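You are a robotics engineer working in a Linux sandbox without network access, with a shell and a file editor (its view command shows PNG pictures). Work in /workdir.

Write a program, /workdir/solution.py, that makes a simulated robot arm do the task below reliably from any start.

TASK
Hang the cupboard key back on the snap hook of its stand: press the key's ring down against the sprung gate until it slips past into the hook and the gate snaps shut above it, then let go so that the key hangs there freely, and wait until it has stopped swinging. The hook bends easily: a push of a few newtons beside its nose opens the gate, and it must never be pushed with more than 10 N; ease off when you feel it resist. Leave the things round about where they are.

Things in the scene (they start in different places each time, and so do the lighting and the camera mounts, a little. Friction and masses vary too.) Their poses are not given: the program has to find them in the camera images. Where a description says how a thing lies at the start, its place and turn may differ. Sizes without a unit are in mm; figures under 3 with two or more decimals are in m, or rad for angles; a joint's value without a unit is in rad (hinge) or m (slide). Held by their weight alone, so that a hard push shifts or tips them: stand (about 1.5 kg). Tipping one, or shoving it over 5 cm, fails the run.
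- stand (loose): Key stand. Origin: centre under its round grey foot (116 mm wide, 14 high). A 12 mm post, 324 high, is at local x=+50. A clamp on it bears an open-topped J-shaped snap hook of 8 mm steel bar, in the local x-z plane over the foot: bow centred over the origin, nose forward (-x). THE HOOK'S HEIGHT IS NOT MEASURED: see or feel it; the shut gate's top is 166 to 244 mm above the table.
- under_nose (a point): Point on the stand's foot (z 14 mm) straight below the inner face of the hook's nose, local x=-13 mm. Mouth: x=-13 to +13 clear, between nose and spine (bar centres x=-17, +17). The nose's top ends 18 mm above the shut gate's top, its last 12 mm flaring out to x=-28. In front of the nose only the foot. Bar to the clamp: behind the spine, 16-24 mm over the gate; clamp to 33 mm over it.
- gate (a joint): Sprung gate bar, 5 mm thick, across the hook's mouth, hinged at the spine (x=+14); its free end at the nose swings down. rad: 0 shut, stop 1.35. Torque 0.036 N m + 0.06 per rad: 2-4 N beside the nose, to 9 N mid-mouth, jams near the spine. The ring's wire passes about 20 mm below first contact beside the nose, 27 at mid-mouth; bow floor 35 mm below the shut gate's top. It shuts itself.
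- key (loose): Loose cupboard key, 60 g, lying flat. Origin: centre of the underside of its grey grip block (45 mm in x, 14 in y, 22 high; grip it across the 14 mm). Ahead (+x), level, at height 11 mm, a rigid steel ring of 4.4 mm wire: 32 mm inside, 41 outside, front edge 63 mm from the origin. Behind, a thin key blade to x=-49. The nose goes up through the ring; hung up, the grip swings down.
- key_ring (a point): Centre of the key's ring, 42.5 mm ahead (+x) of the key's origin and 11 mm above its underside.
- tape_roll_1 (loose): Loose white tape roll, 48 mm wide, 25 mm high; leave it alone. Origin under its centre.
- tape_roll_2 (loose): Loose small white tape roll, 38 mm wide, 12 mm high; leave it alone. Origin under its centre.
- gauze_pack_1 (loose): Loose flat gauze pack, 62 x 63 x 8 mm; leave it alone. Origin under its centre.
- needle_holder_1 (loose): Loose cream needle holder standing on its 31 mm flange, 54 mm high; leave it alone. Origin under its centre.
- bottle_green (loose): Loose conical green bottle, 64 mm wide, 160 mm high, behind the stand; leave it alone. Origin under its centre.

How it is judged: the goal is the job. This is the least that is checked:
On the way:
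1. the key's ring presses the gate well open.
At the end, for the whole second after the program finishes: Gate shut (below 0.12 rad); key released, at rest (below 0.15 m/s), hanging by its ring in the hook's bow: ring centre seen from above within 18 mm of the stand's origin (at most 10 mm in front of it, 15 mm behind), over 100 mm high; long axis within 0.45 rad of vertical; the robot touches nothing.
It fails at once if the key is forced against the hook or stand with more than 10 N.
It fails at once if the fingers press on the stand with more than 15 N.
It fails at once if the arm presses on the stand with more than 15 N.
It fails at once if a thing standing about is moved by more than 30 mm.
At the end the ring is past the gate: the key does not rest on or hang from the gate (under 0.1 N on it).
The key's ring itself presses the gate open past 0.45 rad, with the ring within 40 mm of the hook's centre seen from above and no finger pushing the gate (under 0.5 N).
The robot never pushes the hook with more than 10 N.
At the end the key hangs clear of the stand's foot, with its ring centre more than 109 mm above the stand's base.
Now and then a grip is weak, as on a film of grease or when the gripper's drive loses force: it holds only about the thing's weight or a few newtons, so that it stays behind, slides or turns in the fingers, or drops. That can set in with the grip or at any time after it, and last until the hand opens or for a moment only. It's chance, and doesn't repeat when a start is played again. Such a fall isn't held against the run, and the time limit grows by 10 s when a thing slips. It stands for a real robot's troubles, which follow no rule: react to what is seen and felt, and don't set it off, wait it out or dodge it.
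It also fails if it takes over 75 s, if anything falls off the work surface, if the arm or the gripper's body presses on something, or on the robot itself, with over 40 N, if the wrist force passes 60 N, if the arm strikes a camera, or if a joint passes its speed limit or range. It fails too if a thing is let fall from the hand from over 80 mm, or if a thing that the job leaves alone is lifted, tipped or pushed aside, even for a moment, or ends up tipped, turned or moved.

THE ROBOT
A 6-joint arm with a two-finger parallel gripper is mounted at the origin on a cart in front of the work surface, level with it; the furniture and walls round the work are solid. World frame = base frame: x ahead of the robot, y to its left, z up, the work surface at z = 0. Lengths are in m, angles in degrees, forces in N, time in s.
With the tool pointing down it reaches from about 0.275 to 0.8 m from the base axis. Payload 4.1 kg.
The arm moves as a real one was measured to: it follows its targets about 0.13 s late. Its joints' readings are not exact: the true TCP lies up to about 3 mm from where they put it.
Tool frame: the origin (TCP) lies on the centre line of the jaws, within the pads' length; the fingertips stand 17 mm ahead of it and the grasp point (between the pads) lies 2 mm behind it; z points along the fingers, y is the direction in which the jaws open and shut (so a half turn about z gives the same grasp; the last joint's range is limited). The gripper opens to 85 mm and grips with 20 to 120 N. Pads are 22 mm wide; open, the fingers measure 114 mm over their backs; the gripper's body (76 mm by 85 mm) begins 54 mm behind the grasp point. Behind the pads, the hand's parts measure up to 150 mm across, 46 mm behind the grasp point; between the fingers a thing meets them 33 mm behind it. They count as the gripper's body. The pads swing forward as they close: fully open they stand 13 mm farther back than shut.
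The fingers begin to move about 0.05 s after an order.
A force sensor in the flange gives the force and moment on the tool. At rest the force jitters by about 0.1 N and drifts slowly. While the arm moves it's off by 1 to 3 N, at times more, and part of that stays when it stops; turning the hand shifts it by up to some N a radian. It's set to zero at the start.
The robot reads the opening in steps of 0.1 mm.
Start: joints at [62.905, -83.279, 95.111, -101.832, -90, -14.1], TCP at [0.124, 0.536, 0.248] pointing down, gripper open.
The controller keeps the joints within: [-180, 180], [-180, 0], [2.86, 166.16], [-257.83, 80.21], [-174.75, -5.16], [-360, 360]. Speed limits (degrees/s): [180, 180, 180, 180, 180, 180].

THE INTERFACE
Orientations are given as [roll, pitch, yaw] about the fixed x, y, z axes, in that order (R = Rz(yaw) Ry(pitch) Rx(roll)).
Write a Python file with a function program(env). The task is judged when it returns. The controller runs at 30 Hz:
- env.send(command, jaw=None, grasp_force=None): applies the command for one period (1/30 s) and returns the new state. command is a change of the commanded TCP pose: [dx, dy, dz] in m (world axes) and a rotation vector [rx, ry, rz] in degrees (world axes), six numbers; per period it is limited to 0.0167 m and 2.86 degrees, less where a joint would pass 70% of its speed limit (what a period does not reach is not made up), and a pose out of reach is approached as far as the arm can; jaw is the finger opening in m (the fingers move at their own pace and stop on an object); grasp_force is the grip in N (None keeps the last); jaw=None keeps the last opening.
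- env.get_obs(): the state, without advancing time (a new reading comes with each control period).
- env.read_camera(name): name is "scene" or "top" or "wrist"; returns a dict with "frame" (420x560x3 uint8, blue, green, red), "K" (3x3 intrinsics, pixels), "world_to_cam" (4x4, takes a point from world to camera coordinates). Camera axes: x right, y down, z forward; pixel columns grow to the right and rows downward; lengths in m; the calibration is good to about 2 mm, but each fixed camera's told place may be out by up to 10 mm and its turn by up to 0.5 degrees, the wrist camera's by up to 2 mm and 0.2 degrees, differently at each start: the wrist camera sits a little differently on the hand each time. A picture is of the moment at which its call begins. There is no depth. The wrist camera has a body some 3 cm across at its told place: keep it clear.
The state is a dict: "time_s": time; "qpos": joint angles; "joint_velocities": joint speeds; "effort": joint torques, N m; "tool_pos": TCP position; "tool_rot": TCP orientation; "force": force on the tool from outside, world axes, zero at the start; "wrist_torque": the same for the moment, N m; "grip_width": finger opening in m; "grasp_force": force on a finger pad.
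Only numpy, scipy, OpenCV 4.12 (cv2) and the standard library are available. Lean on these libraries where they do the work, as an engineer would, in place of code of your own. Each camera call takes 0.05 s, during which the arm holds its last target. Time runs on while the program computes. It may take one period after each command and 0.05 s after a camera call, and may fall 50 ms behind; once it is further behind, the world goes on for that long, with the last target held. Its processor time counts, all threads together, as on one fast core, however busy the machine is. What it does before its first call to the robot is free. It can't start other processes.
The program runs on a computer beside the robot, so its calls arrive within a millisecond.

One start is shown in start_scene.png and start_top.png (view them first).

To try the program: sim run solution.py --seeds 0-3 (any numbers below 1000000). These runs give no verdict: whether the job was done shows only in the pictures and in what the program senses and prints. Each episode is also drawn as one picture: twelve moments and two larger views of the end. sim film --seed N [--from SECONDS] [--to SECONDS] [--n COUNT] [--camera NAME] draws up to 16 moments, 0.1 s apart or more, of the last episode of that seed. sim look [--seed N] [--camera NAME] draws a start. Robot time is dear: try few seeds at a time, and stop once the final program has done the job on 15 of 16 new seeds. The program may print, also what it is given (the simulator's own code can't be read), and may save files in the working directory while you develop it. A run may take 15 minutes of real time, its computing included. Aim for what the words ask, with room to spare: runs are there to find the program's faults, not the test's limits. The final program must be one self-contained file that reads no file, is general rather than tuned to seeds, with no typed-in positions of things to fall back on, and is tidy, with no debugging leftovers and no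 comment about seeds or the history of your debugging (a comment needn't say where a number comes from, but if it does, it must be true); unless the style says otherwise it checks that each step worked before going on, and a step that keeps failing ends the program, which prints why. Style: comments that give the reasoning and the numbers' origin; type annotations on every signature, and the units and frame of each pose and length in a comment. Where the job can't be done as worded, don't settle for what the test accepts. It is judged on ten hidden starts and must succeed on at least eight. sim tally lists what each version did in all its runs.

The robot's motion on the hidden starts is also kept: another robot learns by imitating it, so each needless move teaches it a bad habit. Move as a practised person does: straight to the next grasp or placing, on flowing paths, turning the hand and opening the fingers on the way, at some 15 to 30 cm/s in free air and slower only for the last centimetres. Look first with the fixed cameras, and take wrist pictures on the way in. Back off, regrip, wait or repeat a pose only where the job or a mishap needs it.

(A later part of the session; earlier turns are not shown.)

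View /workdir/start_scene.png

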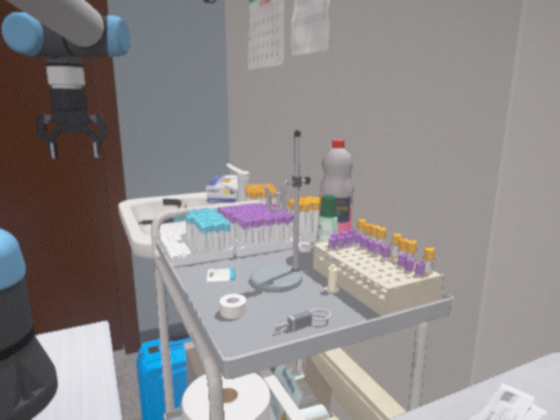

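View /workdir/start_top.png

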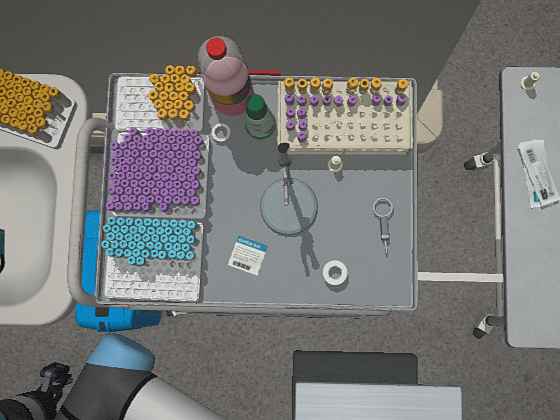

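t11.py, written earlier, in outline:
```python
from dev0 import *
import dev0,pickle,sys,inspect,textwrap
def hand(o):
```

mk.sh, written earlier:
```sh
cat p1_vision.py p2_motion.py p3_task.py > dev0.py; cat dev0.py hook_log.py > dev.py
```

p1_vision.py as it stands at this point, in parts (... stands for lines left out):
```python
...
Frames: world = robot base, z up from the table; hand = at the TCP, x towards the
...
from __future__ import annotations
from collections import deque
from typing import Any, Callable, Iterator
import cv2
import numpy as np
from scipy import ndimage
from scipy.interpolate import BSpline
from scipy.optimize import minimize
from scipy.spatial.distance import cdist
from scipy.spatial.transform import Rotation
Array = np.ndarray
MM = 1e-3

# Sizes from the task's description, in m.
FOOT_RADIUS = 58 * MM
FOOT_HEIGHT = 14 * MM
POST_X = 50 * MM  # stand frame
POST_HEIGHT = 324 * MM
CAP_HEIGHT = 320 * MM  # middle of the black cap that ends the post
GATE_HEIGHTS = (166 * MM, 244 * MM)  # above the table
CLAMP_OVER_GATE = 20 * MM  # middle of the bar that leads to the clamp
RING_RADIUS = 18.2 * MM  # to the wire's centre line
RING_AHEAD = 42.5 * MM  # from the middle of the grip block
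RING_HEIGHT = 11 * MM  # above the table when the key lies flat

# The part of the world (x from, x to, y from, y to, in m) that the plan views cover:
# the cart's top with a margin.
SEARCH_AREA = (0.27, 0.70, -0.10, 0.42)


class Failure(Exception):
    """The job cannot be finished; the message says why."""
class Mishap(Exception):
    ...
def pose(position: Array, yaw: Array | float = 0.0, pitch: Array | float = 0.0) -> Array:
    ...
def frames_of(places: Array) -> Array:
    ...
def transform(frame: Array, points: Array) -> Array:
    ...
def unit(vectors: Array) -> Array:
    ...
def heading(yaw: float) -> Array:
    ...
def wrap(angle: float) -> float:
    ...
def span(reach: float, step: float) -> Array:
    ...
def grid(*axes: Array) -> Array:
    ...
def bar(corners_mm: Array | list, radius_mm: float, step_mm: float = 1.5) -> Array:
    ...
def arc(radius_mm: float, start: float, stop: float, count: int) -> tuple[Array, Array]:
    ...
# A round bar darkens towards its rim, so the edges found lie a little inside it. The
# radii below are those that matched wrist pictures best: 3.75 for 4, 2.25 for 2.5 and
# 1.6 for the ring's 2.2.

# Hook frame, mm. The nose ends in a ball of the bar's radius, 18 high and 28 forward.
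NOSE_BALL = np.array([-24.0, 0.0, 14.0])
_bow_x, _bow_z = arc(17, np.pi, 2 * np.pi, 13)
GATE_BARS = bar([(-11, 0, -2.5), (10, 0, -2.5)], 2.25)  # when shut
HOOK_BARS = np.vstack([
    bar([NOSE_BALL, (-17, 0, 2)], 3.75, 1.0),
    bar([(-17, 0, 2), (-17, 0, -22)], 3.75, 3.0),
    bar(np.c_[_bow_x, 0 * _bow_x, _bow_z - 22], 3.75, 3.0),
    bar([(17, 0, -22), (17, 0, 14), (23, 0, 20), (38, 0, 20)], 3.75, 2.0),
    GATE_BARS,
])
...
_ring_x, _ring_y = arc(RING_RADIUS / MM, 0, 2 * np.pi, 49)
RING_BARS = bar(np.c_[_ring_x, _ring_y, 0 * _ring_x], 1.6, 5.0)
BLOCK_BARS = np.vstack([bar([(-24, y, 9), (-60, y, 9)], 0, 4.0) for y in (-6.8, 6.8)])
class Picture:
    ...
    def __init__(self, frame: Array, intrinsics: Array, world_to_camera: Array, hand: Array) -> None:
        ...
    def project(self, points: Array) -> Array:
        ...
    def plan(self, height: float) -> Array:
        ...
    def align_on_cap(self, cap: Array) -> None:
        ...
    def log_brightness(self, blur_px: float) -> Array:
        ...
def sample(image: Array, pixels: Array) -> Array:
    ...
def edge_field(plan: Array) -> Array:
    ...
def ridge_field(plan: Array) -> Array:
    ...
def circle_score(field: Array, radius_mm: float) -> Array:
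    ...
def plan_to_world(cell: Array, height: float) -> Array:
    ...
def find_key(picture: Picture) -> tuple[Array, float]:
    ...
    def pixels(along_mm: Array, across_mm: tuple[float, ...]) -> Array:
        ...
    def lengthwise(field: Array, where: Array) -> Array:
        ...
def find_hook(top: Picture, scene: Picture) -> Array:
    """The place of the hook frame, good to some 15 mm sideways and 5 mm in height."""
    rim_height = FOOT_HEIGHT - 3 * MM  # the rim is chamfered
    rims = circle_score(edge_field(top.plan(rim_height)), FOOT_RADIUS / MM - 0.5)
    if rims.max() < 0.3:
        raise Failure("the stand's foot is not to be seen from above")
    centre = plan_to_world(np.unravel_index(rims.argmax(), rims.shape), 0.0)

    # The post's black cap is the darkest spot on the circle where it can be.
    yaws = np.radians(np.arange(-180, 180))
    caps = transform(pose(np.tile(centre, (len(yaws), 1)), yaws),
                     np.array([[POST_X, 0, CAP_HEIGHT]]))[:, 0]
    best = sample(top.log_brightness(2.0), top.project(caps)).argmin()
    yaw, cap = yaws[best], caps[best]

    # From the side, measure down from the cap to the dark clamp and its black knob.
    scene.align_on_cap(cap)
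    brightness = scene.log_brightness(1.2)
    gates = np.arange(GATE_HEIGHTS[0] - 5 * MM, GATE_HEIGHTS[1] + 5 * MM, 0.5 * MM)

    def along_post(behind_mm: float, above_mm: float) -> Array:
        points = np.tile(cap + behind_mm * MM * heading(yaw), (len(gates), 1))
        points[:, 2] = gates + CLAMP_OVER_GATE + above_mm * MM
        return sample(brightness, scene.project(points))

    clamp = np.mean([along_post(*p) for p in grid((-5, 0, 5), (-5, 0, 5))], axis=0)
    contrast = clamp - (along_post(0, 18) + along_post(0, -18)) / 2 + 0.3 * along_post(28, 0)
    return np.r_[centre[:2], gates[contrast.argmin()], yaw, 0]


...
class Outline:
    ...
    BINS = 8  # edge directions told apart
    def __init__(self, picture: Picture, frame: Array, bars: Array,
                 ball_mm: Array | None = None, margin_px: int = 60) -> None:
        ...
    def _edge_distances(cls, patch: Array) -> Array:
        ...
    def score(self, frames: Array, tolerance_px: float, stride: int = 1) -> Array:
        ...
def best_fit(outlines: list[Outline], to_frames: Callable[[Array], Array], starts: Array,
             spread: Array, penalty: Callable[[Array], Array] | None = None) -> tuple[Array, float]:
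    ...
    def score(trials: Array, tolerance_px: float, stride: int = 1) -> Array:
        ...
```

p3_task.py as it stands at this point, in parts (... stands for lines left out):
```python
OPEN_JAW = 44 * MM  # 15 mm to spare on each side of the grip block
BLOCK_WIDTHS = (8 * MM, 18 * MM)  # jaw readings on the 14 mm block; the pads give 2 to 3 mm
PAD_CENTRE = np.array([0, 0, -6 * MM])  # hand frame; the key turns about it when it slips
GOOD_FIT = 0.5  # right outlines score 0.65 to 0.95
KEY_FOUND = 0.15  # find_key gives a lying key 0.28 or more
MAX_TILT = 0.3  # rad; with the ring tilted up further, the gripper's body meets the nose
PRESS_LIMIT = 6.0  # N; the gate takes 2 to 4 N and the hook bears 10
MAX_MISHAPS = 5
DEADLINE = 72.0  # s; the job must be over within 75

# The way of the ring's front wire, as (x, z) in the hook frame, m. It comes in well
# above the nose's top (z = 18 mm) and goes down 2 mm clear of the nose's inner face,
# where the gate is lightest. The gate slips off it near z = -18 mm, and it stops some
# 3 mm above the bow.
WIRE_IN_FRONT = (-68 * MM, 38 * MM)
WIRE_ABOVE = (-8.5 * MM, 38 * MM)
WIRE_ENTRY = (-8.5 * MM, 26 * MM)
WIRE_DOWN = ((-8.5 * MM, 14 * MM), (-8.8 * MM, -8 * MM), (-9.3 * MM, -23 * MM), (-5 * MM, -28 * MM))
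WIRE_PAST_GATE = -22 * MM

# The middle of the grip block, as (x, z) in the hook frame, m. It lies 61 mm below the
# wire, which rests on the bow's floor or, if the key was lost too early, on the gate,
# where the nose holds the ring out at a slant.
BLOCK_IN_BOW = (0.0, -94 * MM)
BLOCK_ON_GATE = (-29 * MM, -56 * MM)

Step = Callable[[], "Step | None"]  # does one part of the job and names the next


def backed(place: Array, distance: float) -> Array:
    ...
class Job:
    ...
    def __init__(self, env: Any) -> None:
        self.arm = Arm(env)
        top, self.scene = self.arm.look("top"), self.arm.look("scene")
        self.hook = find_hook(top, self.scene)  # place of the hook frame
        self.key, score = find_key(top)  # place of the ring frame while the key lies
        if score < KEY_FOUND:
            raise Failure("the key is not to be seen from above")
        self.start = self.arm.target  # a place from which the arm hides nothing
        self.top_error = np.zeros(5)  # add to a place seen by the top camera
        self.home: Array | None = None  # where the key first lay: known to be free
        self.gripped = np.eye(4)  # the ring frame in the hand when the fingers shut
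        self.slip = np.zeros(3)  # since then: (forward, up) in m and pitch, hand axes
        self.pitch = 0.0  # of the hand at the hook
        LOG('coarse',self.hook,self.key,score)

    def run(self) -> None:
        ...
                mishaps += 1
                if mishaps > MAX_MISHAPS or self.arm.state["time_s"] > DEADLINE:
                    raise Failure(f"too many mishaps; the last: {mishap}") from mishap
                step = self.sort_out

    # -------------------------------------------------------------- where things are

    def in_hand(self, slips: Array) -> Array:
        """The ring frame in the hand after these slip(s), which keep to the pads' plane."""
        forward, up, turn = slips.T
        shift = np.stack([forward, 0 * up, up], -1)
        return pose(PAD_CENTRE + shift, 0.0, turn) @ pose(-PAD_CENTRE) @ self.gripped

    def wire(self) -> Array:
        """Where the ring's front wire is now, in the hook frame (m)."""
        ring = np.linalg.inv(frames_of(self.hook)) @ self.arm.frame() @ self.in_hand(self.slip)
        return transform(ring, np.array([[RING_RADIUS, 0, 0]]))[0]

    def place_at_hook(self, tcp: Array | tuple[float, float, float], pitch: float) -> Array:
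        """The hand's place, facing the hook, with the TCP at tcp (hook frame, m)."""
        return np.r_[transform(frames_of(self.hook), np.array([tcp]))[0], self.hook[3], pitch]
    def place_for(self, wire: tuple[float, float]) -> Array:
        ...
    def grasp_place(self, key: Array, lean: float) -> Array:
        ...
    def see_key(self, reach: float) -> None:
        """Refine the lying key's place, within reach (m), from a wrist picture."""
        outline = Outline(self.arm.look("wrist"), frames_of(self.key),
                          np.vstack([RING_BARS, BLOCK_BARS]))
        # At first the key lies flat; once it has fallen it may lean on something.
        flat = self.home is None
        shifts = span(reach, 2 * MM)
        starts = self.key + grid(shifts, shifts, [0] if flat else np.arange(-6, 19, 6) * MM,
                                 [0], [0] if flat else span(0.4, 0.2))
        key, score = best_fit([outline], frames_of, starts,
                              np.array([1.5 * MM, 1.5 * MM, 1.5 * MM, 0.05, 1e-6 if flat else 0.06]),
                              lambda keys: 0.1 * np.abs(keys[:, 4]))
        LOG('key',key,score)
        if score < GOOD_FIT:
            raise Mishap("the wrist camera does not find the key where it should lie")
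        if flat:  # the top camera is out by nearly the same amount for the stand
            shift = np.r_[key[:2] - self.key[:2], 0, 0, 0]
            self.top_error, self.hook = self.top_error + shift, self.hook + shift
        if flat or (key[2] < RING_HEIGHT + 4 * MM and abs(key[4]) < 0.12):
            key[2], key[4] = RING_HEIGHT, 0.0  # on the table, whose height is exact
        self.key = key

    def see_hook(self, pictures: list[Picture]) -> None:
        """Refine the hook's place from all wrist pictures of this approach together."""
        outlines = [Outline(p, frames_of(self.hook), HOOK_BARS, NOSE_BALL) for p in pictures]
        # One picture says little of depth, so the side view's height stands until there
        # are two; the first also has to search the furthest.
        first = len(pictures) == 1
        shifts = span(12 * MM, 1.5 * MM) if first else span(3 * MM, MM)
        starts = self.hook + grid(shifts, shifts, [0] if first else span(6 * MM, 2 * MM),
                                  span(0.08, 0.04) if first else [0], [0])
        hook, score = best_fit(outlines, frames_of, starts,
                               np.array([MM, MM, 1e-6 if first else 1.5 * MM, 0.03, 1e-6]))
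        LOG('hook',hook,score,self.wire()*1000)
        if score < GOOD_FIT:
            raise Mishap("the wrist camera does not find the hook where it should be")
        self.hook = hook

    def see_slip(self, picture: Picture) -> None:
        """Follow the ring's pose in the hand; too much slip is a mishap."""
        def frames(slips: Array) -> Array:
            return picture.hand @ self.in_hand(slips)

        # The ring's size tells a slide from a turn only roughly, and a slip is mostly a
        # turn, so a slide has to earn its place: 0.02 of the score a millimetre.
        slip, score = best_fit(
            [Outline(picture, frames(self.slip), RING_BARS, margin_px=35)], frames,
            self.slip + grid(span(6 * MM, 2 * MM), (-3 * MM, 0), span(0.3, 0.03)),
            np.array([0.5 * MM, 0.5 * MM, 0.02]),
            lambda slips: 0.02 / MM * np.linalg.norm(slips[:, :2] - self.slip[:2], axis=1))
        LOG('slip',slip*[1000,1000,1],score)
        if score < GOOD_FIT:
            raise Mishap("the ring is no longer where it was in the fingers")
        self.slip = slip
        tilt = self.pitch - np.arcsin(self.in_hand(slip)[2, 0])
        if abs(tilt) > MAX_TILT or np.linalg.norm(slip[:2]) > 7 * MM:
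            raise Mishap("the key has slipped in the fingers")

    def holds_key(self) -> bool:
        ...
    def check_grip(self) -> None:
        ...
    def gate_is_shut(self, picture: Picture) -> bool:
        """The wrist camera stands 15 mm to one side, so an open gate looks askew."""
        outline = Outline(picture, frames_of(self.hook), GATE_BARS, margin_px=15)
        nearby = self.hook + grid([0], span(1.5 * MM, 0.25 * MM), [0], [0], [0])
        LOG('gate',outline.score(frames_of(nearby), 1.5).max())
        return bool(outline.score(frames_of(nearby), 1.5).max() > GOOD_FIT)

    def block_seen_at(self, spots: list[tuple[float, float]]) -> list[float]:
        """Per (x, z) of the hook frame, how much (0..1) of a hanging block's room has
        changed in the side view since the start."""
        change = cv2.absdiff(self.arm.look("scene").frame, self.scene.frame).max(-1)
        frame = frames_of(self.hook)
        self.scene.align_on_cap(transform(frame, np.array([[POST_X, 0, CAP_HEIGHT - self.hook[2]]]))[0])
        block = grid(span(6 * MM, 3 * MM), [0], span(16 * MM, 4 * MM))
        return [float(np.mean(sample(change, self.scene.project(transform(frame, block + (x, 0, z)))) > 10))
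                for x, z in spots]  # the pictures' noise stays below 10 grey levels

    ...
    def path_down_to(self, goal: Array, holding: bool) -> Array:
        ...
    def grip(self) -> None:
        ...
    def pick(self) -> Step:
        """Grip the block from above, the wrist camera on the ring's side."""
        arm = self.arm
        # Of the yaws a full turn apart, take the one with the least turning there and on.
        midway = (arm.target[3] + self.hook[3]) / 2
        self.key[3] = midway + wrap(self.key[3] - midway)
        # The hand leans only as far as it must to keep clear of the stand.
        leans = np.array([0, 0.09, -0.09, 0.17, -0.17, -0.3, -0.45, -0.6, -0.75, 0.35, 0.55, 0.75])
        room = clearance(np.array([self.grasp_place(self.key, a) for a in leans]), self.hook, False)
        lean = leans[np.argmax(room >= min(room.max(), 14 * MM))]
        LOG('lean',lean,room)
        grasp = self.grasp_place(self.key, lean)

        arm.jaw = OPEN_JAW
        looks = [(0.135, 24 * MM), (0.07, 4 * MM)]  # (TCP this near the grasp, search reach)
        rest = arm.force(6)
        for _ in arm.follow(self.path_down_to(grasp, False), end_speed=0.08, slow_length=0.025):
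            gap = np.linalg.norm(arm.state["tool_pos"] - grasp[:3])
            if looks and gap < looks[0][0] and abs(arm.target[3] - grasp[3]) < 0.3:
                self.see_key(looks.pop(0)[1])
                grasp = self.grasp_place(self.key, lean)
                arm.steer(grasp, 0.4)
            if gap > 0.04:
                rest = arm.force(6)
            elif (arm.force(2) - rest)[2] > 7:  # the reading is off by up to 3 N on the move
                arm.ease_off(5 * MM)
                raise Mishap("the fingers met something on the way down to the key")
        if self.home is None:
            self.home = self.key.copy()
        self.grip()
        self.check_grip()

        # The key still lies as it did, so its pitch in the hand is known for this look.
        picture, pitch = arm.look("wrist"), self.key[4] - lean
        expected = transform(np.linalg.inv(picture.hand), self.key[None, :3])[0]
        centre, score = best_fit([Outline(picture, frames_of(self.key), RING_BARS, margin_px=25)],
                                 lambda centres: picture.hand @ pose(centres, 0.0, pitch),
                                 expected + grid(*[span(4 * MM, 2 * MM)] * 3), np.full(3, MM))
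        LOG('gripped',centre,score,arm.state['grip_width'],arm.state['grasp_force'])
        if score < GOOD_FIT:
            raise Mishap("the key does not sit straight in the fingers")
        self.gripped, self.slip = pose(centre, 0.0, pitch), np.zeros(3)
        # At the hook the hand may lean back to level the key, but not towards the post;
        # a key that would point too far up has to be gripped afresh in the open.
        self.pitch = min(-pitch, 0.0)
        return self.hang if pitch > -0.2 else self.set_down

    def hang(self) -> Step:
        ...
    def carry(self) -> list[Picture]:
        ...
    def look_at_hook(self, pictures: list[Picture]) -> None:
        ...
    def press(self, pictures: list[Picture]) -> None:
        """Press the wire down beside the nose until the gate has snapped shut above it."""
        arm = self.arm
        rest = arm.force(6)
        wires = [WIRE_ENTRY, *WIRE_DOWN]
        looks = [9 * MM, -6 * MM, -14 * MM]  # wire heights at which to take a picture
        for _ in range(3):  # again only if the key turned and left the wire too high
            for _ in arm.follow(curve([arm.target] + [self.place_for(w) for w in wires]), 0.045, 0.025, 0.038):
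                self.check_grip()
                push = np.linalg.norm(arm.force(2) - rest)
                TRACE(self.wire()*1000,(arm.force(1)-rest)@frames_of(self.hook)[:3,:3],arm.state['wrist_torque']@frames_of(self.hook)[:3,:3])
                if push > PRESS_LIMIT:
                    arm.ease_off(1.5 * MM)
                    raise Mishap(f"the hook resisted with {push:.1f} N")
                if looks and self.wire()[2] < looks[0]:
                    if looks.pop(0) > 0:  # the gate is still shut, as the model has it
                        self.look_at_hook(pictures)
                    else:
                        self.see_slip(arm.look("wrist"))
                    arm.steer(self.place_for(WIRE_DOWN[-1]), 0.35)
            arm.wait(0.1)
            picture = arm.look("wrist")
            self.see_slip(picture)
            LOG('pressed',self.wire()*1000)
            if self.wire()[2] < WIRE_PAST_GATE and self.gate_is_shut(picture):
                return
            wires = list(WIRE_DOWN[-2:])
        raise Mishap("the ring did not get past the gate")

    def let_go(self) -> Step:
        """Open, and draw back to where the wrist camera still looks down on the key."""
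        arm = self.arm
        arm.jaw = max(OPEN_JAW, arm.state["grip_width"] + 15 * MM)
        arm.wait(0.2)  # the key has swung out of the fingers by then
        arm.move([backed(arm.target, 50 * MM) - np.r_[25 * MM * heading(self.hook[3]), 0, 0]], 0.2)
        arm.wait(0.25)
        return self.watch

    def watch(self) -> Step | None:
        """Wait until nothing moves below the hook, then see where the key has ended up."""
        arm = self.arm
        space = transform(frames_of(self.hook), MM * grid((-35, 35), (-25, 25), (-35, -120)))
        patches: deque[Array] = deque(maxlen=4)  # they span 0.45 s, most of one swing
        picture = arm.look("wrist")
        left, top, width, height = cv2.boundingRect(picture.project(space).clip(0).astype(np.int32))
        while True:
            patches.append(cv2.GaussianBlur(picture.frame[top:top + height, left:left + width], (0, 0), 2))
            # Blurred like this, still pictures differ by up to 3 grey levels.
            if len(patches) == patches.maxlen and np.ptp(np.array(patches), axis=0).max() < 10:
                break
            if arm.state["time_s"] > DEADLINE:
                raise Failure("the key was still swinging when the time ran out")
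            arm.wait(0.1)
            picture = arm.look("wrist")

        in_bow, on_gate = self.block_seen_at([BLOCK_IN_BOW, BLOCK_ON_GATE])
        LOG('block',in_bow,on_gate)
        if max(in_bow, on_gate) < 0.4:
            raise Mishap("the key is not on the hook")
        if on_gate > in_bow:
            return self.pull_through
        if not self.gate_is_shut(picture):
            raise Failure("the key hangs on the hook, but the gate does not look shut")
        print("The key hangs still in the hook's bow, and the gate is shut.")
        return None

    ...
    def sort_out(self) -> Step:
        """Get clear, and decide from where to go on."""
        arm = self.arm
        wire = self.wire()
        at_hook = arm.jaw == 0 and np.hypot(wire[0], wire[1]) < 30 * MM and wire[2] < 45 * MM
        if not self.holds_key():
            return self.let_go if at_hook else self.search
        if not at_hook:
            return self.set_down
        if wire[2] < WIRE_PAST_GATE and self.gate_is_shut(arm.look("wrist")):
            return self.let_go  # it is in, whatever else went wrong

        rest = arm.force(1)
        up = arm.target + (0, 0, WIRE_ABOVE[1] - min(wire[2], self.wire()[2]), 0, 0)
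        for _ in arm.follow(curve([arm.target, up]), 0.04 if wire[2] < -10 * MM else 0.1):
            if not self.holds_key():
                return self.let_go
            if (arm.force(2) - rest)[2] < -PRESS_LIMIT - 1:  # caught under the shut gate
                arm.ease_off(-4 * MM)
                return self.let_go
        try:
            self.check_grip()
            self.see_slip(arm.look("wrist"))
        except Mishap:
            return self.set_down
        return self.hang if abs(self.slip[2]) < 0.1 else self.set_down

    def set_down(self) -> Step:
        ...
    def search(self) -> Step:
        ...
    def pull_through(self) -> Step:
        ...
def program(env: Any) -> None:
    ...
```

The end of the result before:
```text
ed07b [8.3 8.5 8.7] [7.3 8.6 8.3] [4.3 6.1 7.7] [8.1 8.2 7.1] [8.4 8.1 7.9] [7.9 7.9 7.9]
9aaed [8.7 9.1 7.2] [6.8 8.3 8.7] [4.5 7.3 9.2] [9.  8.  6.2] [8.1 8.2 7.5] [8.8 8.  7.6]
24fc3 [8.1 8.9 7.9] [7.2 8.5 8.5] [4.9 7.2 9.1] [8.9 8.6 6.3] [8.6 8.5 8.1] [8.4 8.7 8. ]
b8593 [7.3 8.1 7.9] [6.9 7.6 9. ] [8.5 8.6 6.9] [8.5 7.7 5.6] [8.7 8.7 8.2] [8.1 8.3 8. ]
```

```bash
cd /workdir; python3 - <<'E'
s=open('p1_vision.py').read()
s=s.replace("CLAMP_OVER_GATE = 20 * MM  # middle of the bar that leads to the clamp\n","").replace("CAP_HEIGHT = 320 * MM  # middle of the black cap that ends the post\n","")
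s=s.replace("# The part of the world","""# The middles of the two dark parts on the post, m. With these values, the gate heights
# read off the side view agreed with those felt in trial runs to about 1 mm.
CAP_HEIGHT = 320 * MM
CLAMP_OVER_GATE = 23.5 * MM

# The part of the world""")
s=s.replace("and 5 mm in height","and 2 mm in height")
s=s.replace("bar([(-11, 0, -2.5), (10, 0, -2.5)], 2.25)","bar([(-11, 0, -2.5), (9, 0, -2.5)], 2.25)")
open('p1_vision.py','w').write(s)

s=open('p3_task.py').read()
def rep(a,b):
    global s
    assert a in s,a
    s=s.replace(a,b)
def between(a,b,new):
    global s
    i=s.index(a);j=s.index(b,i);s=s[:i]+new+s[j:]
between("# The way of the ring's front wire","# The middle of the grip block",'''# The way of the ring's front wire, as (x, z) in the hook frame, m. It comes in well
# above the nose's top (z = 18 mm) and goes down 2 mm clear of the nose's inner face,
# where the gate is lightest. The gate slips off it near z = -18 mm; from there it
# follows the bow inwards and stops some 3 mm above it.
WIRE_IN_FRONT = (-68 * MM, 38 * MM)
WIRE_ABOVE = (-8.5 * MM, 38 * MM)
WIRE_ENTRY = (-8.5 * MM, 26 * MM)
WIRE_DOWN = [(-8.5 * MM, 14 * MM), (-9 * MM, -8 * MM), (-9.2 * MM, -26 * MM)]
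WIRE_IN_BOW_X = -5 * MM
AFTER_SNAP = 9 * MM  # how much further the wire goes down once the snap is felt
WIRE_DEEP = -15 * MM  # a wire below this, with the gate shut, can only be under the gate

''')
rep("self.slip = np.zeros(3)  # since then: (forward, up) in m and pitch, hand axes","self.slip = np.zeros(4)  # since then: (x, y, z) in m and pitch, hand axes")
rep('''        self.home: Array''','''        self.gate_height = self.hook[2]  # above the table, from the side view
        self.ring_heights: list[float] = []  # of the flat key, as the wrist camera saw them
        self.home: Array''')
between("    def in_hand","    def wire(",'''    def in_hand(self, slips: Array) -> Array:
        """The ring frame in the hand after these slip(s)."""
        return pose(PAD_CENTRE + slips[..., :3], 0.0, slips[..., 3]) @ pose(-PAD_CENTRE) @ self.gripped

    def table_height(self) -> float:
        """Where the wrist camera puts the table (m): its own and the arm's error in z."""
        return float(np.mean(self.ring_heights)) - RING_HEIGHT

''')
rep('''            key[2], key[4] = RING_HEIGHT, 0.0  # on''','''            self.ring_heights.append(key[2])
            key[2], key[4] = RING_HEIGHT, 0.0  # on''')
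between("        outlines = [Outline(p, frames_of(self.hook)","        LOG('hook'",'''        # From above, depth shows far less well than in the side view, whose height
        # therefore stands unless these pictures clearly speak against it.
        height = self.gate_height + self.table_height()
        if len(pictures) == 1:
            self.hook[2] = height
            shifts = span(12 * MM, 1.5 * MM)
            starts = self.hook + grid(shifts, shifts, [0], span(0.08, 0.04), [0])
        else:
            starts = self.hook + grid(*[span(3 * MM, MM)] * 2, span(6 * MM, 3 * MM), [0], [0])
        hook, score = best_fit(
            [Outline(p, frames_of(self.hook), HOOK_BARS, NOSE_BALL) for p in pictures],
            frames_of, starts, np.array([MM, MM, MM, 0.03, 1e-6]),
            lambda hooks: np.minimum(0.015 / MM * np.abs(hooks[:, 2] - height), 0.1))
''')
between("        # The ring's size tells","        LOG('slip'",'''        # The ring's size tells its depth only roughly, so a change has to earn its
        # place, a slide more so than a turn: a slip is mostly a turn.
        def penalty(slips: Array) -> Array:
            change = np.abs(slips - self.slip)
            return np.minimum(change @ (0.02 / MM, 0.01 / MM, 0.02 / MM, 0), 0.1) + np.minimum(0.6 * change[:, 3], 0.05)

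        slip, score = best_fit(
            [Outline(picture, frames(self.slip), RING_BARS, margin_px=35)], frames,
            self.slip + grid(span(6 * MM, 2 * MM), [0], (-3 * MM, 0), span(0.3, 0.03)),
            np.array([0.5 * MM, 0.4 * MM, 0.5 * MM, 0.02]), penalty)
''')
rep("slip*[1000,1000,1]","slip*[1000,1000,1000,1]");rep("np.linalg.norm(slip[:2]) > 7","np.linalg.norm(slip[:3]) > 7");rep("abs(self.slip[2]) < 0.1","abs(self.slip[3]) < 0.1")
rep("pitch), np.zeros(3)","pitch), np.zeros(4)")
between('        """The wrist camera stands 15','    def block_seen_at','''        """From close by: the camera stands 15 mm to one side, so an open gate looks askew."""
        outline = Outline(picture, frames_of(self.hook), GATE_BARS, margin_px=15)
        nearby = self.hook + grid([0], span(0.5 * MM, 0.25 * MM), [0], [0], [0])
        LOG('gate',outline.score(frames_of(nearby), 1.5).max())
        # In trial runs a shut gate scored 0.8 or more, and a well opened one under 0.5.
        return bool(outline.score(frames_of(nearby), 1.5).max() > 0.65)

''')
between("        # The key still lies as it did","        LOG('gripped'",'''        # The key still lies as it did, so its pitch in the hand is known for this look,
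        # and on the table its height too.
        picture, pitch = arm.look("wrist"), self.key[4] - lean
        flat = self.key[2] == RING_HEIGHT
        expected = transform(np.linalg.inv(picture.hand), self.key[None, :3] + (0, 0, flat * self.table_height()))[0]
        shifts = span(4 * MM, MM)
        centre, score = best_fit(
            [Outline(picture, frames_of(self.key), RING_BARS, margin_px=25)],
            lambda centres: picture.hand @ pose(centres, 0.0, pitch),
            expected + grid(shifts, shifts, span(4 * MM, 2 * MM)), np.full(3, MM),
            lambda centres: flat * 0.04 / MM * np.abs((centres - expected) @ picture.hand[2, :3]))
''')
between("        rest = arm.force(6)\n        wires","    def let_go",'''        rest, rest_moment = arm.force(6), arm.state["wrist_torque"]
        across = heading(self.hook[3] + np.pi / 2)
        looks = [9 * MM, -5 * MM]  # wire heights at which to take a picture
        wires, peak, snapped = [WIRE_ENTRY, *WIRE_DOWN], 0.0, False
        for _ in range(3):  # again only if the key turned, or the gate sits lower than thought
            path = curve([arm.target] + [self.place_for(wire) for wire in wires])
            for _ in arm.follow(path, 0.045, 0.025, 0.036):
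                self.check_grip()
                push = np.linalg.norm(arm.force(2) - rest)
                TRACE(self.wire()*1000,(arm.force(1)-rest)@frames_of(self.hook)[:3,:3],arm.state['wrist_torque']@frames_of(self.hook)[:3,:3])
                if push > PRESS_LIMIT:
                    arm.ease_off(1.5 * MM)
                    raise Mishap(f"the hook resisted with {push:.1f} N")
                # As the gate's tip passes, it pushes the wire towards the nose. The wrist
                # moment shows that far more cleanly than the force: it climbs to between
                # 0.6 and 1.2 N m and is gone within a period or two.
                moment = (arm.state["wrist_torque"] - rest_moment) @ across
                peak = max(peak, moment)
                if not snapped and peak > 0.4 and moment < 0.3 * peak:
                    LOG('snap',self.wire()*1000,peak)
                    snapped, wires = True, [(WIRE_IN_BOW_X, self.wire()[2] - AFTER_SNAP)]
                    arm.steer(self.place_for(wires[-1]), 0.3)
                elif looks and self.wire()[2] < looks[0]:
                    if looks.pop(0) > 0:  # the gate is still shut, as the model has it
                        self.look_at_hook(pictures)
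                    else:
                        self.see_slip(arm.look("wrist"))
                    arm.steer(self.place_for(wires[-1]), 0.3)
            arm.wait(0.1)
            picture = arm.look("wrist")
            self.see_slip(picture)
            LOG('pressed',self.wire()*1000,self.gate_is_shut(picture))
            if self.wire()[2] < WIRE_DEEP and (snapped or self.gate_is_shut(picture)):
                return
            wires, snapped = [WIRE_DOWN[-1], (-7 * MM, -30 * MM)], False
        raise Mishap("the ring did not get past the gate")

''')
rep("WIRE_PAST_GATE","WIRE_DEEP")
between("        if not self.gate_is_shut(picture):\n            raise Failure","        return None",'        print("The key hangs still in the hook\'s bow.")\n')
open('p3_task.py','w').write(s)
E
sh mk.sh; sim run dev.py --seeds 6-9
```

```text
seed 6: ran (20.73 s, 0.22 s of it while the program computed)
  peaks (forces smoothed over 0.04 s; joint_speed as a share of its limit): {'wrist_N': 9.8, 'joint_speed': 0.27}
  printed:
    0.15 coarse [ 0.49    0.167   0.243  -0.0698  0.    ] [ 0.468  -0.004   0.011   0.0698  0.    ] 0.44288656280154204
    0.15 step pick
    0.15 lean 0.0 [0.1208 0.1139 0.1247 0.1052 0.1222 0.0939 0.0646 0.0392 0.0182 0.0876 0.0763 0.0622]
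    3.00 key [ 0.4657  0.002   0.0119  0.0141 -0.    ] 0.9256289189470354
    3.28 key [0.4656 0.0015 0.0106 0.0091 0.    ] 0.9253339273305107
    4.27 gripped [ 0.0433 -0.0002 -0.0111] 0.9407350884958445 0.011543999999999999 98.24904441833496
    4.27 step hang
    6.08 slip [ 0.034  -0.1119  0.0054 -0.0003] 0.8899395272682407
    6.08 hook [ 0.4881  0.1729  0.2432 -0.0803  0.    ] 0.8657187094895842 [-48.6929  -1.7031  36.3211]
    6.60 slip [ 0.0814 -0.1212  0.0041 -0.0004] 0.9024153308334272
    6.60 hook [ 0.4882  0.1725  0.2432 -0.09    0.    ] 0.8168215968960845 [-11.0249  -0.1157  30.1235]
    7.25 slip [ 0.0575 -0.11    0.0037 -0.0007] 0.902513244836768
    7.25 hook [ 0.4895  0.1725  0.2432 -0.0918 -0.    ] 0.8017550541625724 [-8.6663  0.0064  8.4593]
    7.87 slip [-0.0241 -0.1694  0.0326 -0.0026] 0.9066682022463752
    8.43 snap [ -9.2956   0.0327 -19.6592] 0.878830745411499
    8.75 slip [-0.0272 -0.1607  0.0358 -0.0028] 0.781716579511214
    8.75 gate 0.8267977674030093
    8.75 pressed [ -5.7983  -0.0179 -27.6505] True
    8.75 step let_go
    9.78 step watch
    19.33 block 1.0 0.0
    The key hangs still in the hook's bow.
    peak f 3.6 peak my 0.77 at z -18.8
    tag d8dcc
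seed 7: ran (22.52 s, 0.2 s of it while the program computed)
  peaks (forces smoothed over 0.04 s; joint_speed as a share of its limit): {'wrist_N': 7.65, 'joint_speed': 0.53}
  printed:
    0.16 coarse [ 0.473   0.147   0.1875 -0.2269  0.    ] [0.467  0.017  0.011  2.8274 0.    ] 0.46137862423889736
    0.16 step pick
    0.16 lean 0.0 [0.059  0.0578 0.0605 0.057  0.0619 0.0619 0.0676 0.0709 0.0743 0.0555 0.0549 0.0554]
    3.14 key [0.4625 0.018  0.0119 2.8561 0.    ] 0.8388028751214315
    3.42 key [0.4624 0.018  0.0125 2.8511 0.    ] 0.8469903249133172
    4.41 gripped [ 0.0431  0.0008 -0.0105] 0.8338756151007404 0.011543999999999999 98.74035000801086
    4.41 step hang
    7.40 slip [-0.4556 -0.093  -0.267  -0.0003] 0.8129954957264596
    7.40 hook [ 0.4677  0.1499  0.1887 -0.2018  0.    ] 0.8060714693983515 [-48.5034  -2.4459  37.646 ]
    7.92 slip [-0.4456 -0.1446 -0.5021 -0.0002] 0.8470977550705756
    7.92 hook [ 0.4688  0.1494  0.1887 -0.2086  0.    ] 0.800931675920842 [-11.0137  -0.1616  29.8319]
    8.53 slip [-0.4268 -0.2236 -0.521  -0.0003] 0.8614521905455358
    8.53 hook [ 0.4689  0.1494  0.1887 -0.2081  0.    ] 0.7965091147914518 [-8.6398 -0.0811  8.8469]
    9.15 slip [-0.4221 -0.2217 -0.5409  0.0001] 0.8584202453556051
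    9.72 snap [ -9.3027  -0.0013 -19.6438] 1.2171583452785066
    10.03 slip [-0.3733 -0.2309 -0.5688  0.0007] 0.721744010893097
    10.03 gate 0.827921475694858
    10.03 pressed [ -5.7578  -0.0533 -27.7298] True
    10.03 step let_go
    11.07 step watch
    21.22 block 1.0 0.0
    The key hangs still in the hook's bow.
    peak f 4.6 peak my 1.15 at z -18.8
    tag cc63f
seed 8: ran (21.35 s, 0.25 s of it while the program computed)
  peaks (forces smoothed over 0.04 s; joint_speed as a share of its limit): {'wrist_N': 7.89, 'joint_speed': 0.24}
  printed:
    0.16 coarse [0.5    0.255  0.232  0.2269 0.    ] [0.502  0.032  0.011  5.7247 0.    ] 0.4928398298503427
    0.16 step pick
    0.16 lean 0.0 [0.1384 0.1433 0.1326 0.1457 0.1287 0.1239 0.1225 0.119  0.1088 0.1578 0.1608 0.1638]
    2.91 key [ 0.5017  0.0397  0.0116 -0.6029  0.    ] 0.9235119804628151
    3.19 key [ 0.502   0.0396  0.0126 -0.6273  0.    ] 0.918541768688451
    4.17 gripped [ 0.0429  0.0006 -0.0103] 0.917207905988297 0.011543999999999999 98.59847903251648
    4.17 step hang
    6.03 slip [-0.1314  0.2455  0.0003  0.0002] 0.8633634427259629
    6.03 hook [0.4984 0.2627 0.2331 0.2273 0.    ] 0.8185509435263063 [-48.9502  -2.3782  35.3937]
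    6.55 slip [-0.1764  0.1417 -0.0066  0.0002] 0.8777047795220516
    6.55 hook [0.4984 0.2627 0.2331 0.2298 0.    ] 0.7808105020215385 [-10.9574  -0.1661  30.0331]
    7.17 slip [-0.2532  0.1417 -0.0993  0.0005] 0.8707295925170955
    7.17 hook [0.499  0.2627 0.2331 0.2303 0.    ] 0.7800779517867509 [-8.7058 -0.0066  8.6935]
    7.78 slip [-0.2718  0.1818 -0.1036  0.0005] 0.8767399318949964
    8.28 snap [ -9.2798   0.0354 -17.9626] 0.9043278974681749
    8.67 slip [-0.2993  0.1246 -0.0999  0.0005] 0.7694312427928677
    8.67 gate 0.7766882235476223
    8.67 pressed [ -5.5869  -0.0672 -26.3676] True
    8.67 step let_go
    9.70 step watch
    20.00 block 1.0 0.0
    The key hangs still in the hook's bow.
    peak f 4.4 peak my 0.83 at z -17.1
    tag c0573
seed 9: ran (20.58 s, 0.25 s of it while the program computed)
  peaks (forces smoothed over 0.04 s; joint_speed as a share of its limit): {'wrist_N': 7.39, 'joint_speed': 0.45}
  printed:
    0.16 coarse [ 0.538   0.229   0.2045 -0.0524  0.    ] [0.512  0.105  0.011  0.4189 0.    ] 0.4168025440054277
    0.16 step pick
    0.16 lean 0.0 [0.0574 0.0571 0.0595 0.0573 0.0633 0.0728 0.0876 0.0928 0.071  0.0466 0.0259 0.0067]
    2.81 key [0.4992 0.1025 0.0094 0.4603 0.    ] 0.9358361780815895
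    3.12 key [ 0.4993  0.1023  0.0102  0.5221 -0.    ] 0.9070162548974131
    4.11 gripped [ 0.0428 -0.0005 -0.0125] 0.9368725177911246 0.011543999999999999 98.65469098091125
    4.11 step hang
    5.83 slip [-0.0026 -0.1789  0.0141 -0.    ] 0.8729250627937427
    5.83 hook [ 0.5262  0.2267  0.2032 -0.0279 -0.    ] 0.8311587846623298 [-49.1035  -1.7726  37.8296]
    6.35 slip [ 0.1205 -0.1289  0.1056 -0.0003] 0.9008964976845575
    6.35 hook [ 0.5263  0.2269  0.2033 -0.0159  0.    ] 0.7966919875803944 [-11.0147   0.0433  30.3971]
    7.00 slip [ 0.1053 -0.1172  0.1877 -0.0015] 0.900213074636826
    7.00 hook [ 0.5261  0.2269  0.2033 -0.0126  0.    ] 0.7911391863907649 [-8.6716  0.0141  8.6368]
    7.62 slip [ 0.0915 -0.0725  0.2837 -0.002 ] 0.9045526872069644
    8.08 snap [ -9.234    0.0265 -17.1931] 0.8649940173336566
    8.50 slip [ 0.1177 -0.0393  0.2885 -0.0024] 0.7906324942081081
    8.50 gate 0.807750515428898
    8.50 pressed [ -5.4442   0.01   -25.6477] True
    8.50 step let_go
    9.53 step watch
    19.23 block 1.0 0.5111111111111111
    The key hangs still in the hook's bow.
    peak f 3.8 peak my 0.74 at z -15.5
    tag 4401a
seed 6 drawn, picture: /workdir/pics/film_45_6.png
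seed 7 drawn, picture: /workdir/pics/film_45_7.png
seed 8 drawn, picture: /workdir/pics/film_45_8.png
seed 9 drawn, picture: /workdir/pics/film_45_9.png
4 run
```

```bash
cd /workdir; cat > t13.py <<'E'
from t11 import *
rows=[]
for t,h in(('d8dcc',[0.4895,0.1725,0.2432,-0.0918,0]),('cc63f',[0.4689,0.1494,0.1887,-0.2081,0])):
    W=pics(pickle.load(open(f'd/r_{t}.pkl','rb')));H=frames_of(np.array(h));ims=[]
    for p in W[3:7]:
        o=Outline(p,H,HOOK_BARS,NOSE_BALL);px=p.project(transform(H,o.points))
        c=p.project(transform(H,NOSE_BALL[None]*MM))[0].astype(int);x=max(c[0]-30,0);y=max(c[1]-130,0)
        im=cv2.resize(p.frame[y:y+150,x:x+60],None,fx=6,fy=6,interpolation=cv2.INTER_CUBIC)
        D=Outline._edge_distances(p.frame[y:y+150,x:x+60]).min(0)==0
        for r,c in np.argwhere(D): im[r*6+2:r*6+4,c*6+2:c*6+4]=(0,200,0)
        for q in px: cv2.circle(im,tuple(((q-[x,y]+.5)*6).astype(int)),1,(0,0,255),-1)
        ims.append(im)
    rows.append(np.hstack(ims))
cv2.imwrite('a.png',np.vstack(rows))
E
python3 t13.py
```

View /workdir/a.png

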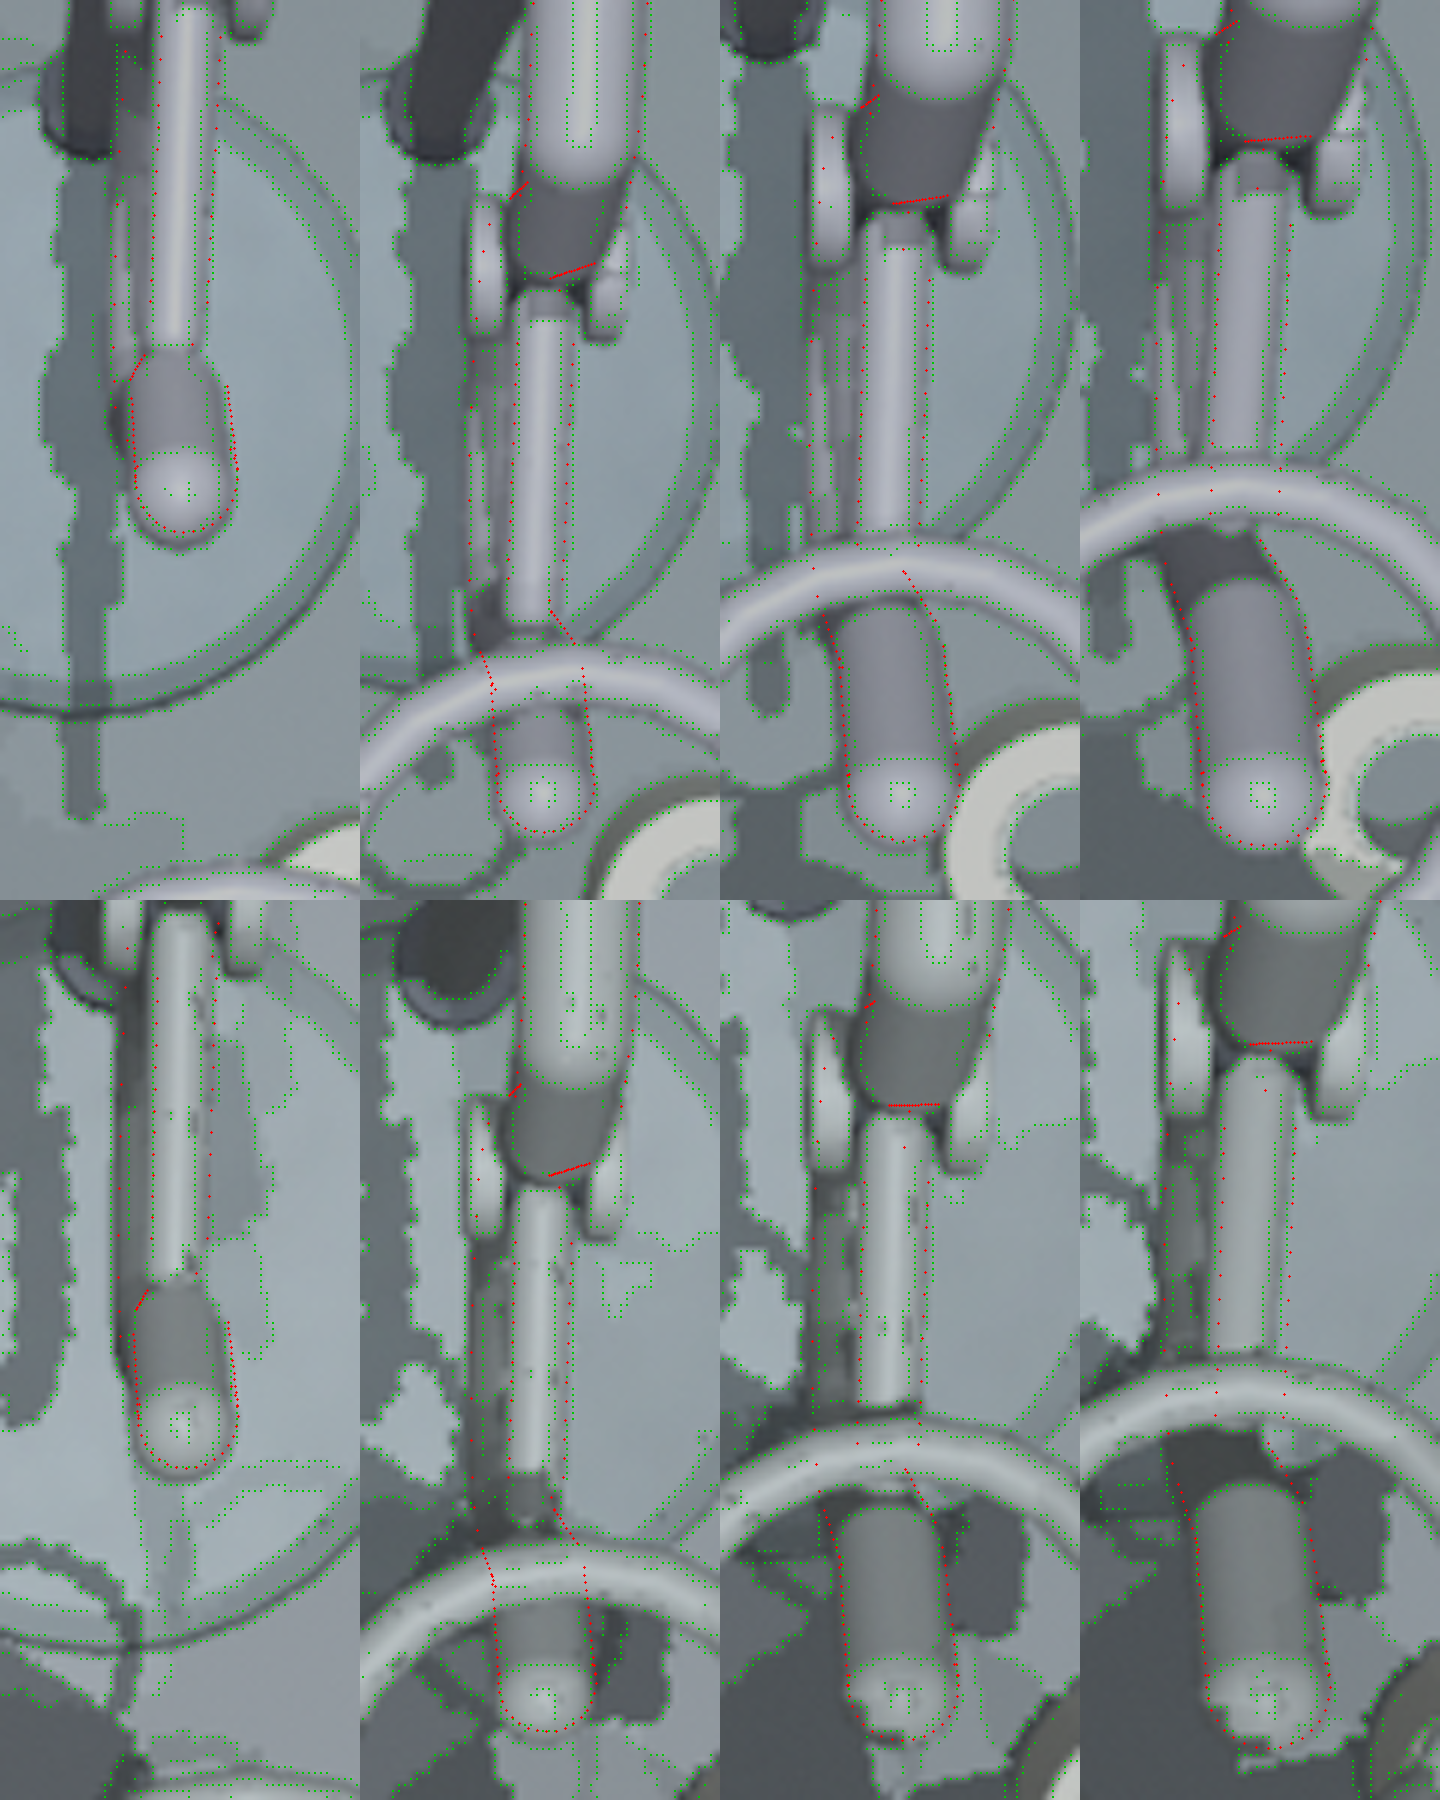

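```bash
cd /workdir; cat > fault.py <<'E'

_J=[];_init=Job.__init__
def _i(s,env): _J[:]=[s];s._t=None;_init(s,env)
Job.__init__=_i
def FAULT(s,jaw):
    J=_J[0];st=J.arm.state;t=st['time_s']
    if J._t is None and jaw==0 and st['grasp_force']>50 and J.gripped[0,3]>0:
        w=J.wire()*1000;z=st['tool_pos'][2]
        if COND: J._t=t;LOG('FAULT',w)
    if J._t is not None and KIND=='drop' and t<J._t+.3: return .022
    return jaw
_send=_Env.send
def _s(s,c,jaw=None,grasp_force=None):
    o=_send(s,c,jaw,grasp_force);J=_J[0]
    if KIND=='weak' and J._t is not None:
        if jaw>0: J._done=True
        if not hasattr(J,'_done'): o=dict(o,grasp_force=26.)
    return o
_Env.send=_s
E
cat > f.sh <<'E'
# seed kind cond
(cat dev.py; echo "KIND='$2'"; sed "s/COND/$3/" fault.py) > devf.py; sim run devf.py --seeds $1 | grep -vE "slip \[|hook \[| gate 0|drawn|1 run" | cut -c1-170
E
sh f.sh 12 drop 'z>0.024'; sh f.sh 13 drop 'z>0.16'; sh f.sh 14 drop 'w[2]<0 and abs(w[0])<15 and abs(w[1])<5'; sh f.sh 15 weak 'w[2]<-3 and abs(w[0])<15 and abs(w[1])<5'
```

```text
seed 12: ran (23.86 s, 0.24 s of it while the program computed)
  peaks (forces smoothed over 0.04 s; joint_speed as a share of its limit): {'wrist_N': 7.43, 'joint_speed': 0.24}
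  printed:
    0.10 coarse [ 0.501   0.276   0.191  -0.3142  0.    ] [0.502  0.156  0.011  6.1087 0.    ] 0.3470899944907818
    0.10 step pick
    0.10 lean 0.0 [0.0554 0.0539 0.058  0.0537 0.0614 0.0623 0.0601 0.0627 0.0695 0.0506 0.0489 0.0452]
    2.56 key [ 0.4998  0.1518  0.012  -0.1552  0.    ] 0.9191363358242329
    2.84 key [ 0.5001  0.1516  0.0128 -0.1561  0.    ] 0.9379057406642455
    3.83 gripped [ 0.0427  0.0003 -0.0099] 0.869978946937664 0.011543999999999999 98.67557644844055
    3.83 step hang
    4.06 FAULT [  56.0328 -110.7139 -176.627 ]
    At 4.2 s: the key is not between the fingers.
    4.19 step sort_out
    4.19 step search
    5.21 search wrist [0.498  0.149  0.011  6.0737 0.    ] 0.6544287866622359
    5.21 step pick
    5.21 lean 0.0 [0.0571 0.0559 0.0595 0.0559 0.0626 0.0649 0.0623 0.0643 0.0705 0.0546 0.051  0.0476]
    5.29 key [ 0.4977  0.1496  0.0105 -0.1988  0.0179] 0.9215207407500796
    5.38 key [ 0.4978  0.1496  0.0107 -0.1996  0.0281] 0.9154941143405763
    6.69 gripped [ 0.0426  0.0002 -0.0108] 0.8710900875101487 0.011543999999999999 98.68606567382812
    6.69 step hang
    10.66 snap [ -9.2826  -0.0101 -17.1538] 1.2003839046561269
    11.07 pressed [ -5.4913  -0.148  -25.6783] True
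    11.07 step let_go
    12.11 step watch
    22.56 block 1.0 0.0
    The key hangs still in the hook's bow.
    peak f 3.7 peak my 1.11 at z -16.3
    tag a9b61
seed 13: ran (26.06 s, 0.29 s of it while the program computed)
  peaks (forces smoothed over 0.04 s; joint_speed as a share of its limit): {'wrist_N': 8.22, 'joint_speed': 0.59}
  printed:
    0.10 coarse [ 0.499   0.248   0.171  -0.2967  0.    ] [0.432  0.072  0.011  3.8048 0.    ] 0.5388336780521271
    0.15 step pick
    0.15 lean 0.0 [ 0.0887  0.0971  0.0796  0.1042  0.0621  0.0328  0.0094 -0.0021 -0.0238  0.1175  0.1047  0.0768]
    3.50 key [ 0.4219  0.0695  0.0126 -2.4339  0.    ] 0.8399061932291005
    3.78 key [ 0.4221  0.0697  0.013  -2.4458  0.    ] 0.8426206139903221
    4.77 gripped [ 0.0437 -0.0008 -0.0095] 0.7655231364972966 0.011543999999999999 98.462655544281
    4.77 step hang
    6.10 FAULT [ -34.7076 -145.3344  -19.9182]
    At 6.2 s: the key is not between the fingers.
    6.23 step sort_out
    6.23 step search
    6.78 search wrist [0.48   0.231  0.011  6.1087 0.    ] 0.2877164626967561
    6.78 step pick
    6.78 lean -0.75 [-0.0159 -0.0245 -0.0198 -0.0306 -0.0209 -0.0113 -0.0203  0.0008  0.0227 -0.0443 -0.0493 -0.0405]
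    7.92 key [ 0.4828  0.2236  0.0132 -0.3187 -0.0149] 0.8202098960661722
    8.38 key [ 0.4773  0.2262  0.0242 -0.32   -0.0323] 0.8501851070060317
    9.36 gripped [ 0.0215 -0.0009 -0.0405] 0.8989652004866703 0.011396 98.05048142956366
    9.36 step hang
    13.36 snap [ -9.2578   0.0577 -21.2799] 1.0043248533280242
    13.61 pressed [ -6.1161  -0.0419 -28.7167] True
    13.61 step let_go
    14.71 step watch
    24.71 block 1.0 0.0
    The key hangs still in the hook's bow.
    peak f 4.7 peak my 2.13 at z -20.4
    tag a5f45
seed 14: ran (24.52 s, 0.18 s of it while the program computed)
  peaks (forces smoothed over 0.04 s; joint_speed as a share of its limit): {'wrist_N': 9.03, 'joint_speed': 0.58}
  printed:
    0.10 coarse [0.466  0.139  0.1715 0.192  0.    ] [ 0.508 -0.001  0.011  0.     0.   ] 0.4874058023632318
    0.10 step pick
    0.15 lean 0.0 [0.0752 0.0757 0.0758 0.077  0.0771 0.0797 0.0821 0.0764 0.0555 0.0648 0.058  0.075 ]
    3.06 key [ 0.507  -0.0086  0.0134 -0.0397  0.    ] 0.8483482579298116
    3.34 key [ 0.5069 -0.0088  0.0113 -0.0354  0.    ] 0.9010807441824001
    4.33 gripped [ 0.0431 -0.0002 -0.0108] 0.821195947629204 0.011543999999999999 98.64805698394775
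    4.33 step hang
    7.52 FAULT [-8.7137 -0.048  -0.4503]
    At 7.7 s: the key is not between the fingers.
    7.65 step sort_out
    7.65 step let_go
    8.68 step watch
    9.23 block 0.1111111111111111 1.0
    9.23 step pull_through
    11.20 pinch 0.035816
    12.57 step let_go
    13.67 step watch
    23.22 block 1.0 0.022222222222222223
    The key hangs still in the hook's bow.
    peak f 3.0 peak my 1.77 at z 137.2
    tag 500a6
seed 15: ran (32.46 s, 0.46 s of it while the program computed)
  peaks (forces smoothed over 0.04 s; joint_speed as a share of its limit): {'wrist_N': 8.57, 'joint_speed': 0.51}
  printed:
    0.10 coarse [ 0.536   0.261   0.209  -0.4014  0.    ] [0.426  0.189  0.011  1.8151 0.    ] 0.42873668249643504
    0.10 step pick
    0.15 lean 0.0 [0.086  0.0783 0.0946 0.0719 0.1008 0.1039 0.1113 0.1151 0.1187 0.0597 0.0581 0.0682]
    2.57 key [ 0.423   0.1838  0.0095  1.9039 -0.    ] 0.894861484017112
    2.85 key [0.4231 0.184  0.0093 1.8924 0.    ] 0.8973589798421242
    3.83 gripped [ 0.043   0.0015 -0.0117] 0.8813435130764643 0.011543999999999999 98.35500597953796
    3.83 step hang
    7.96 FAULT [-8.8194  0.088  -3.6559]
    At 8.3 s: the grip has gone weak.
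    8.28 step sort_out
    9.54 step set_down
    12.85 step search
    14.03 search wrist [0.421 0.184 0.011 1.885 0.   ] 0.6070373920198865
    14.03 step pick
    14.03 lean 0.0 [0.0901 0.0833 0.0978 0.0782 0.1052 0.1109 0.1147 0.1178 0.121  0.068  0.0683 0.0788]
    14.18 key [0.4215 0.1839 0.0098 1.8521 0.2474] 0.8908792529720373
    14.26 key [0.4216 0.1837 0.0104 1.8819 0.0331] 0.8969487998917165
    15.54 gripped [ 0.043   0.0016 -0.0119] 0.9009034513328577 0.011543999999999999 98.46932888031006
    15.54 step hang
    20.22 snap [ -9.2654   0.0416 -16.3644] 1.133146728060622
    20.67 pressed [ -5.3941  -0.0391 -24.8997] True
    20.67 step let_go
    21.70 step watch
    31.10 block 1.0 0.0
    The key hangs still in the hook's bow.
    peak f 3.9 peak my 1.06 at z -15.5
    tag 85377
```

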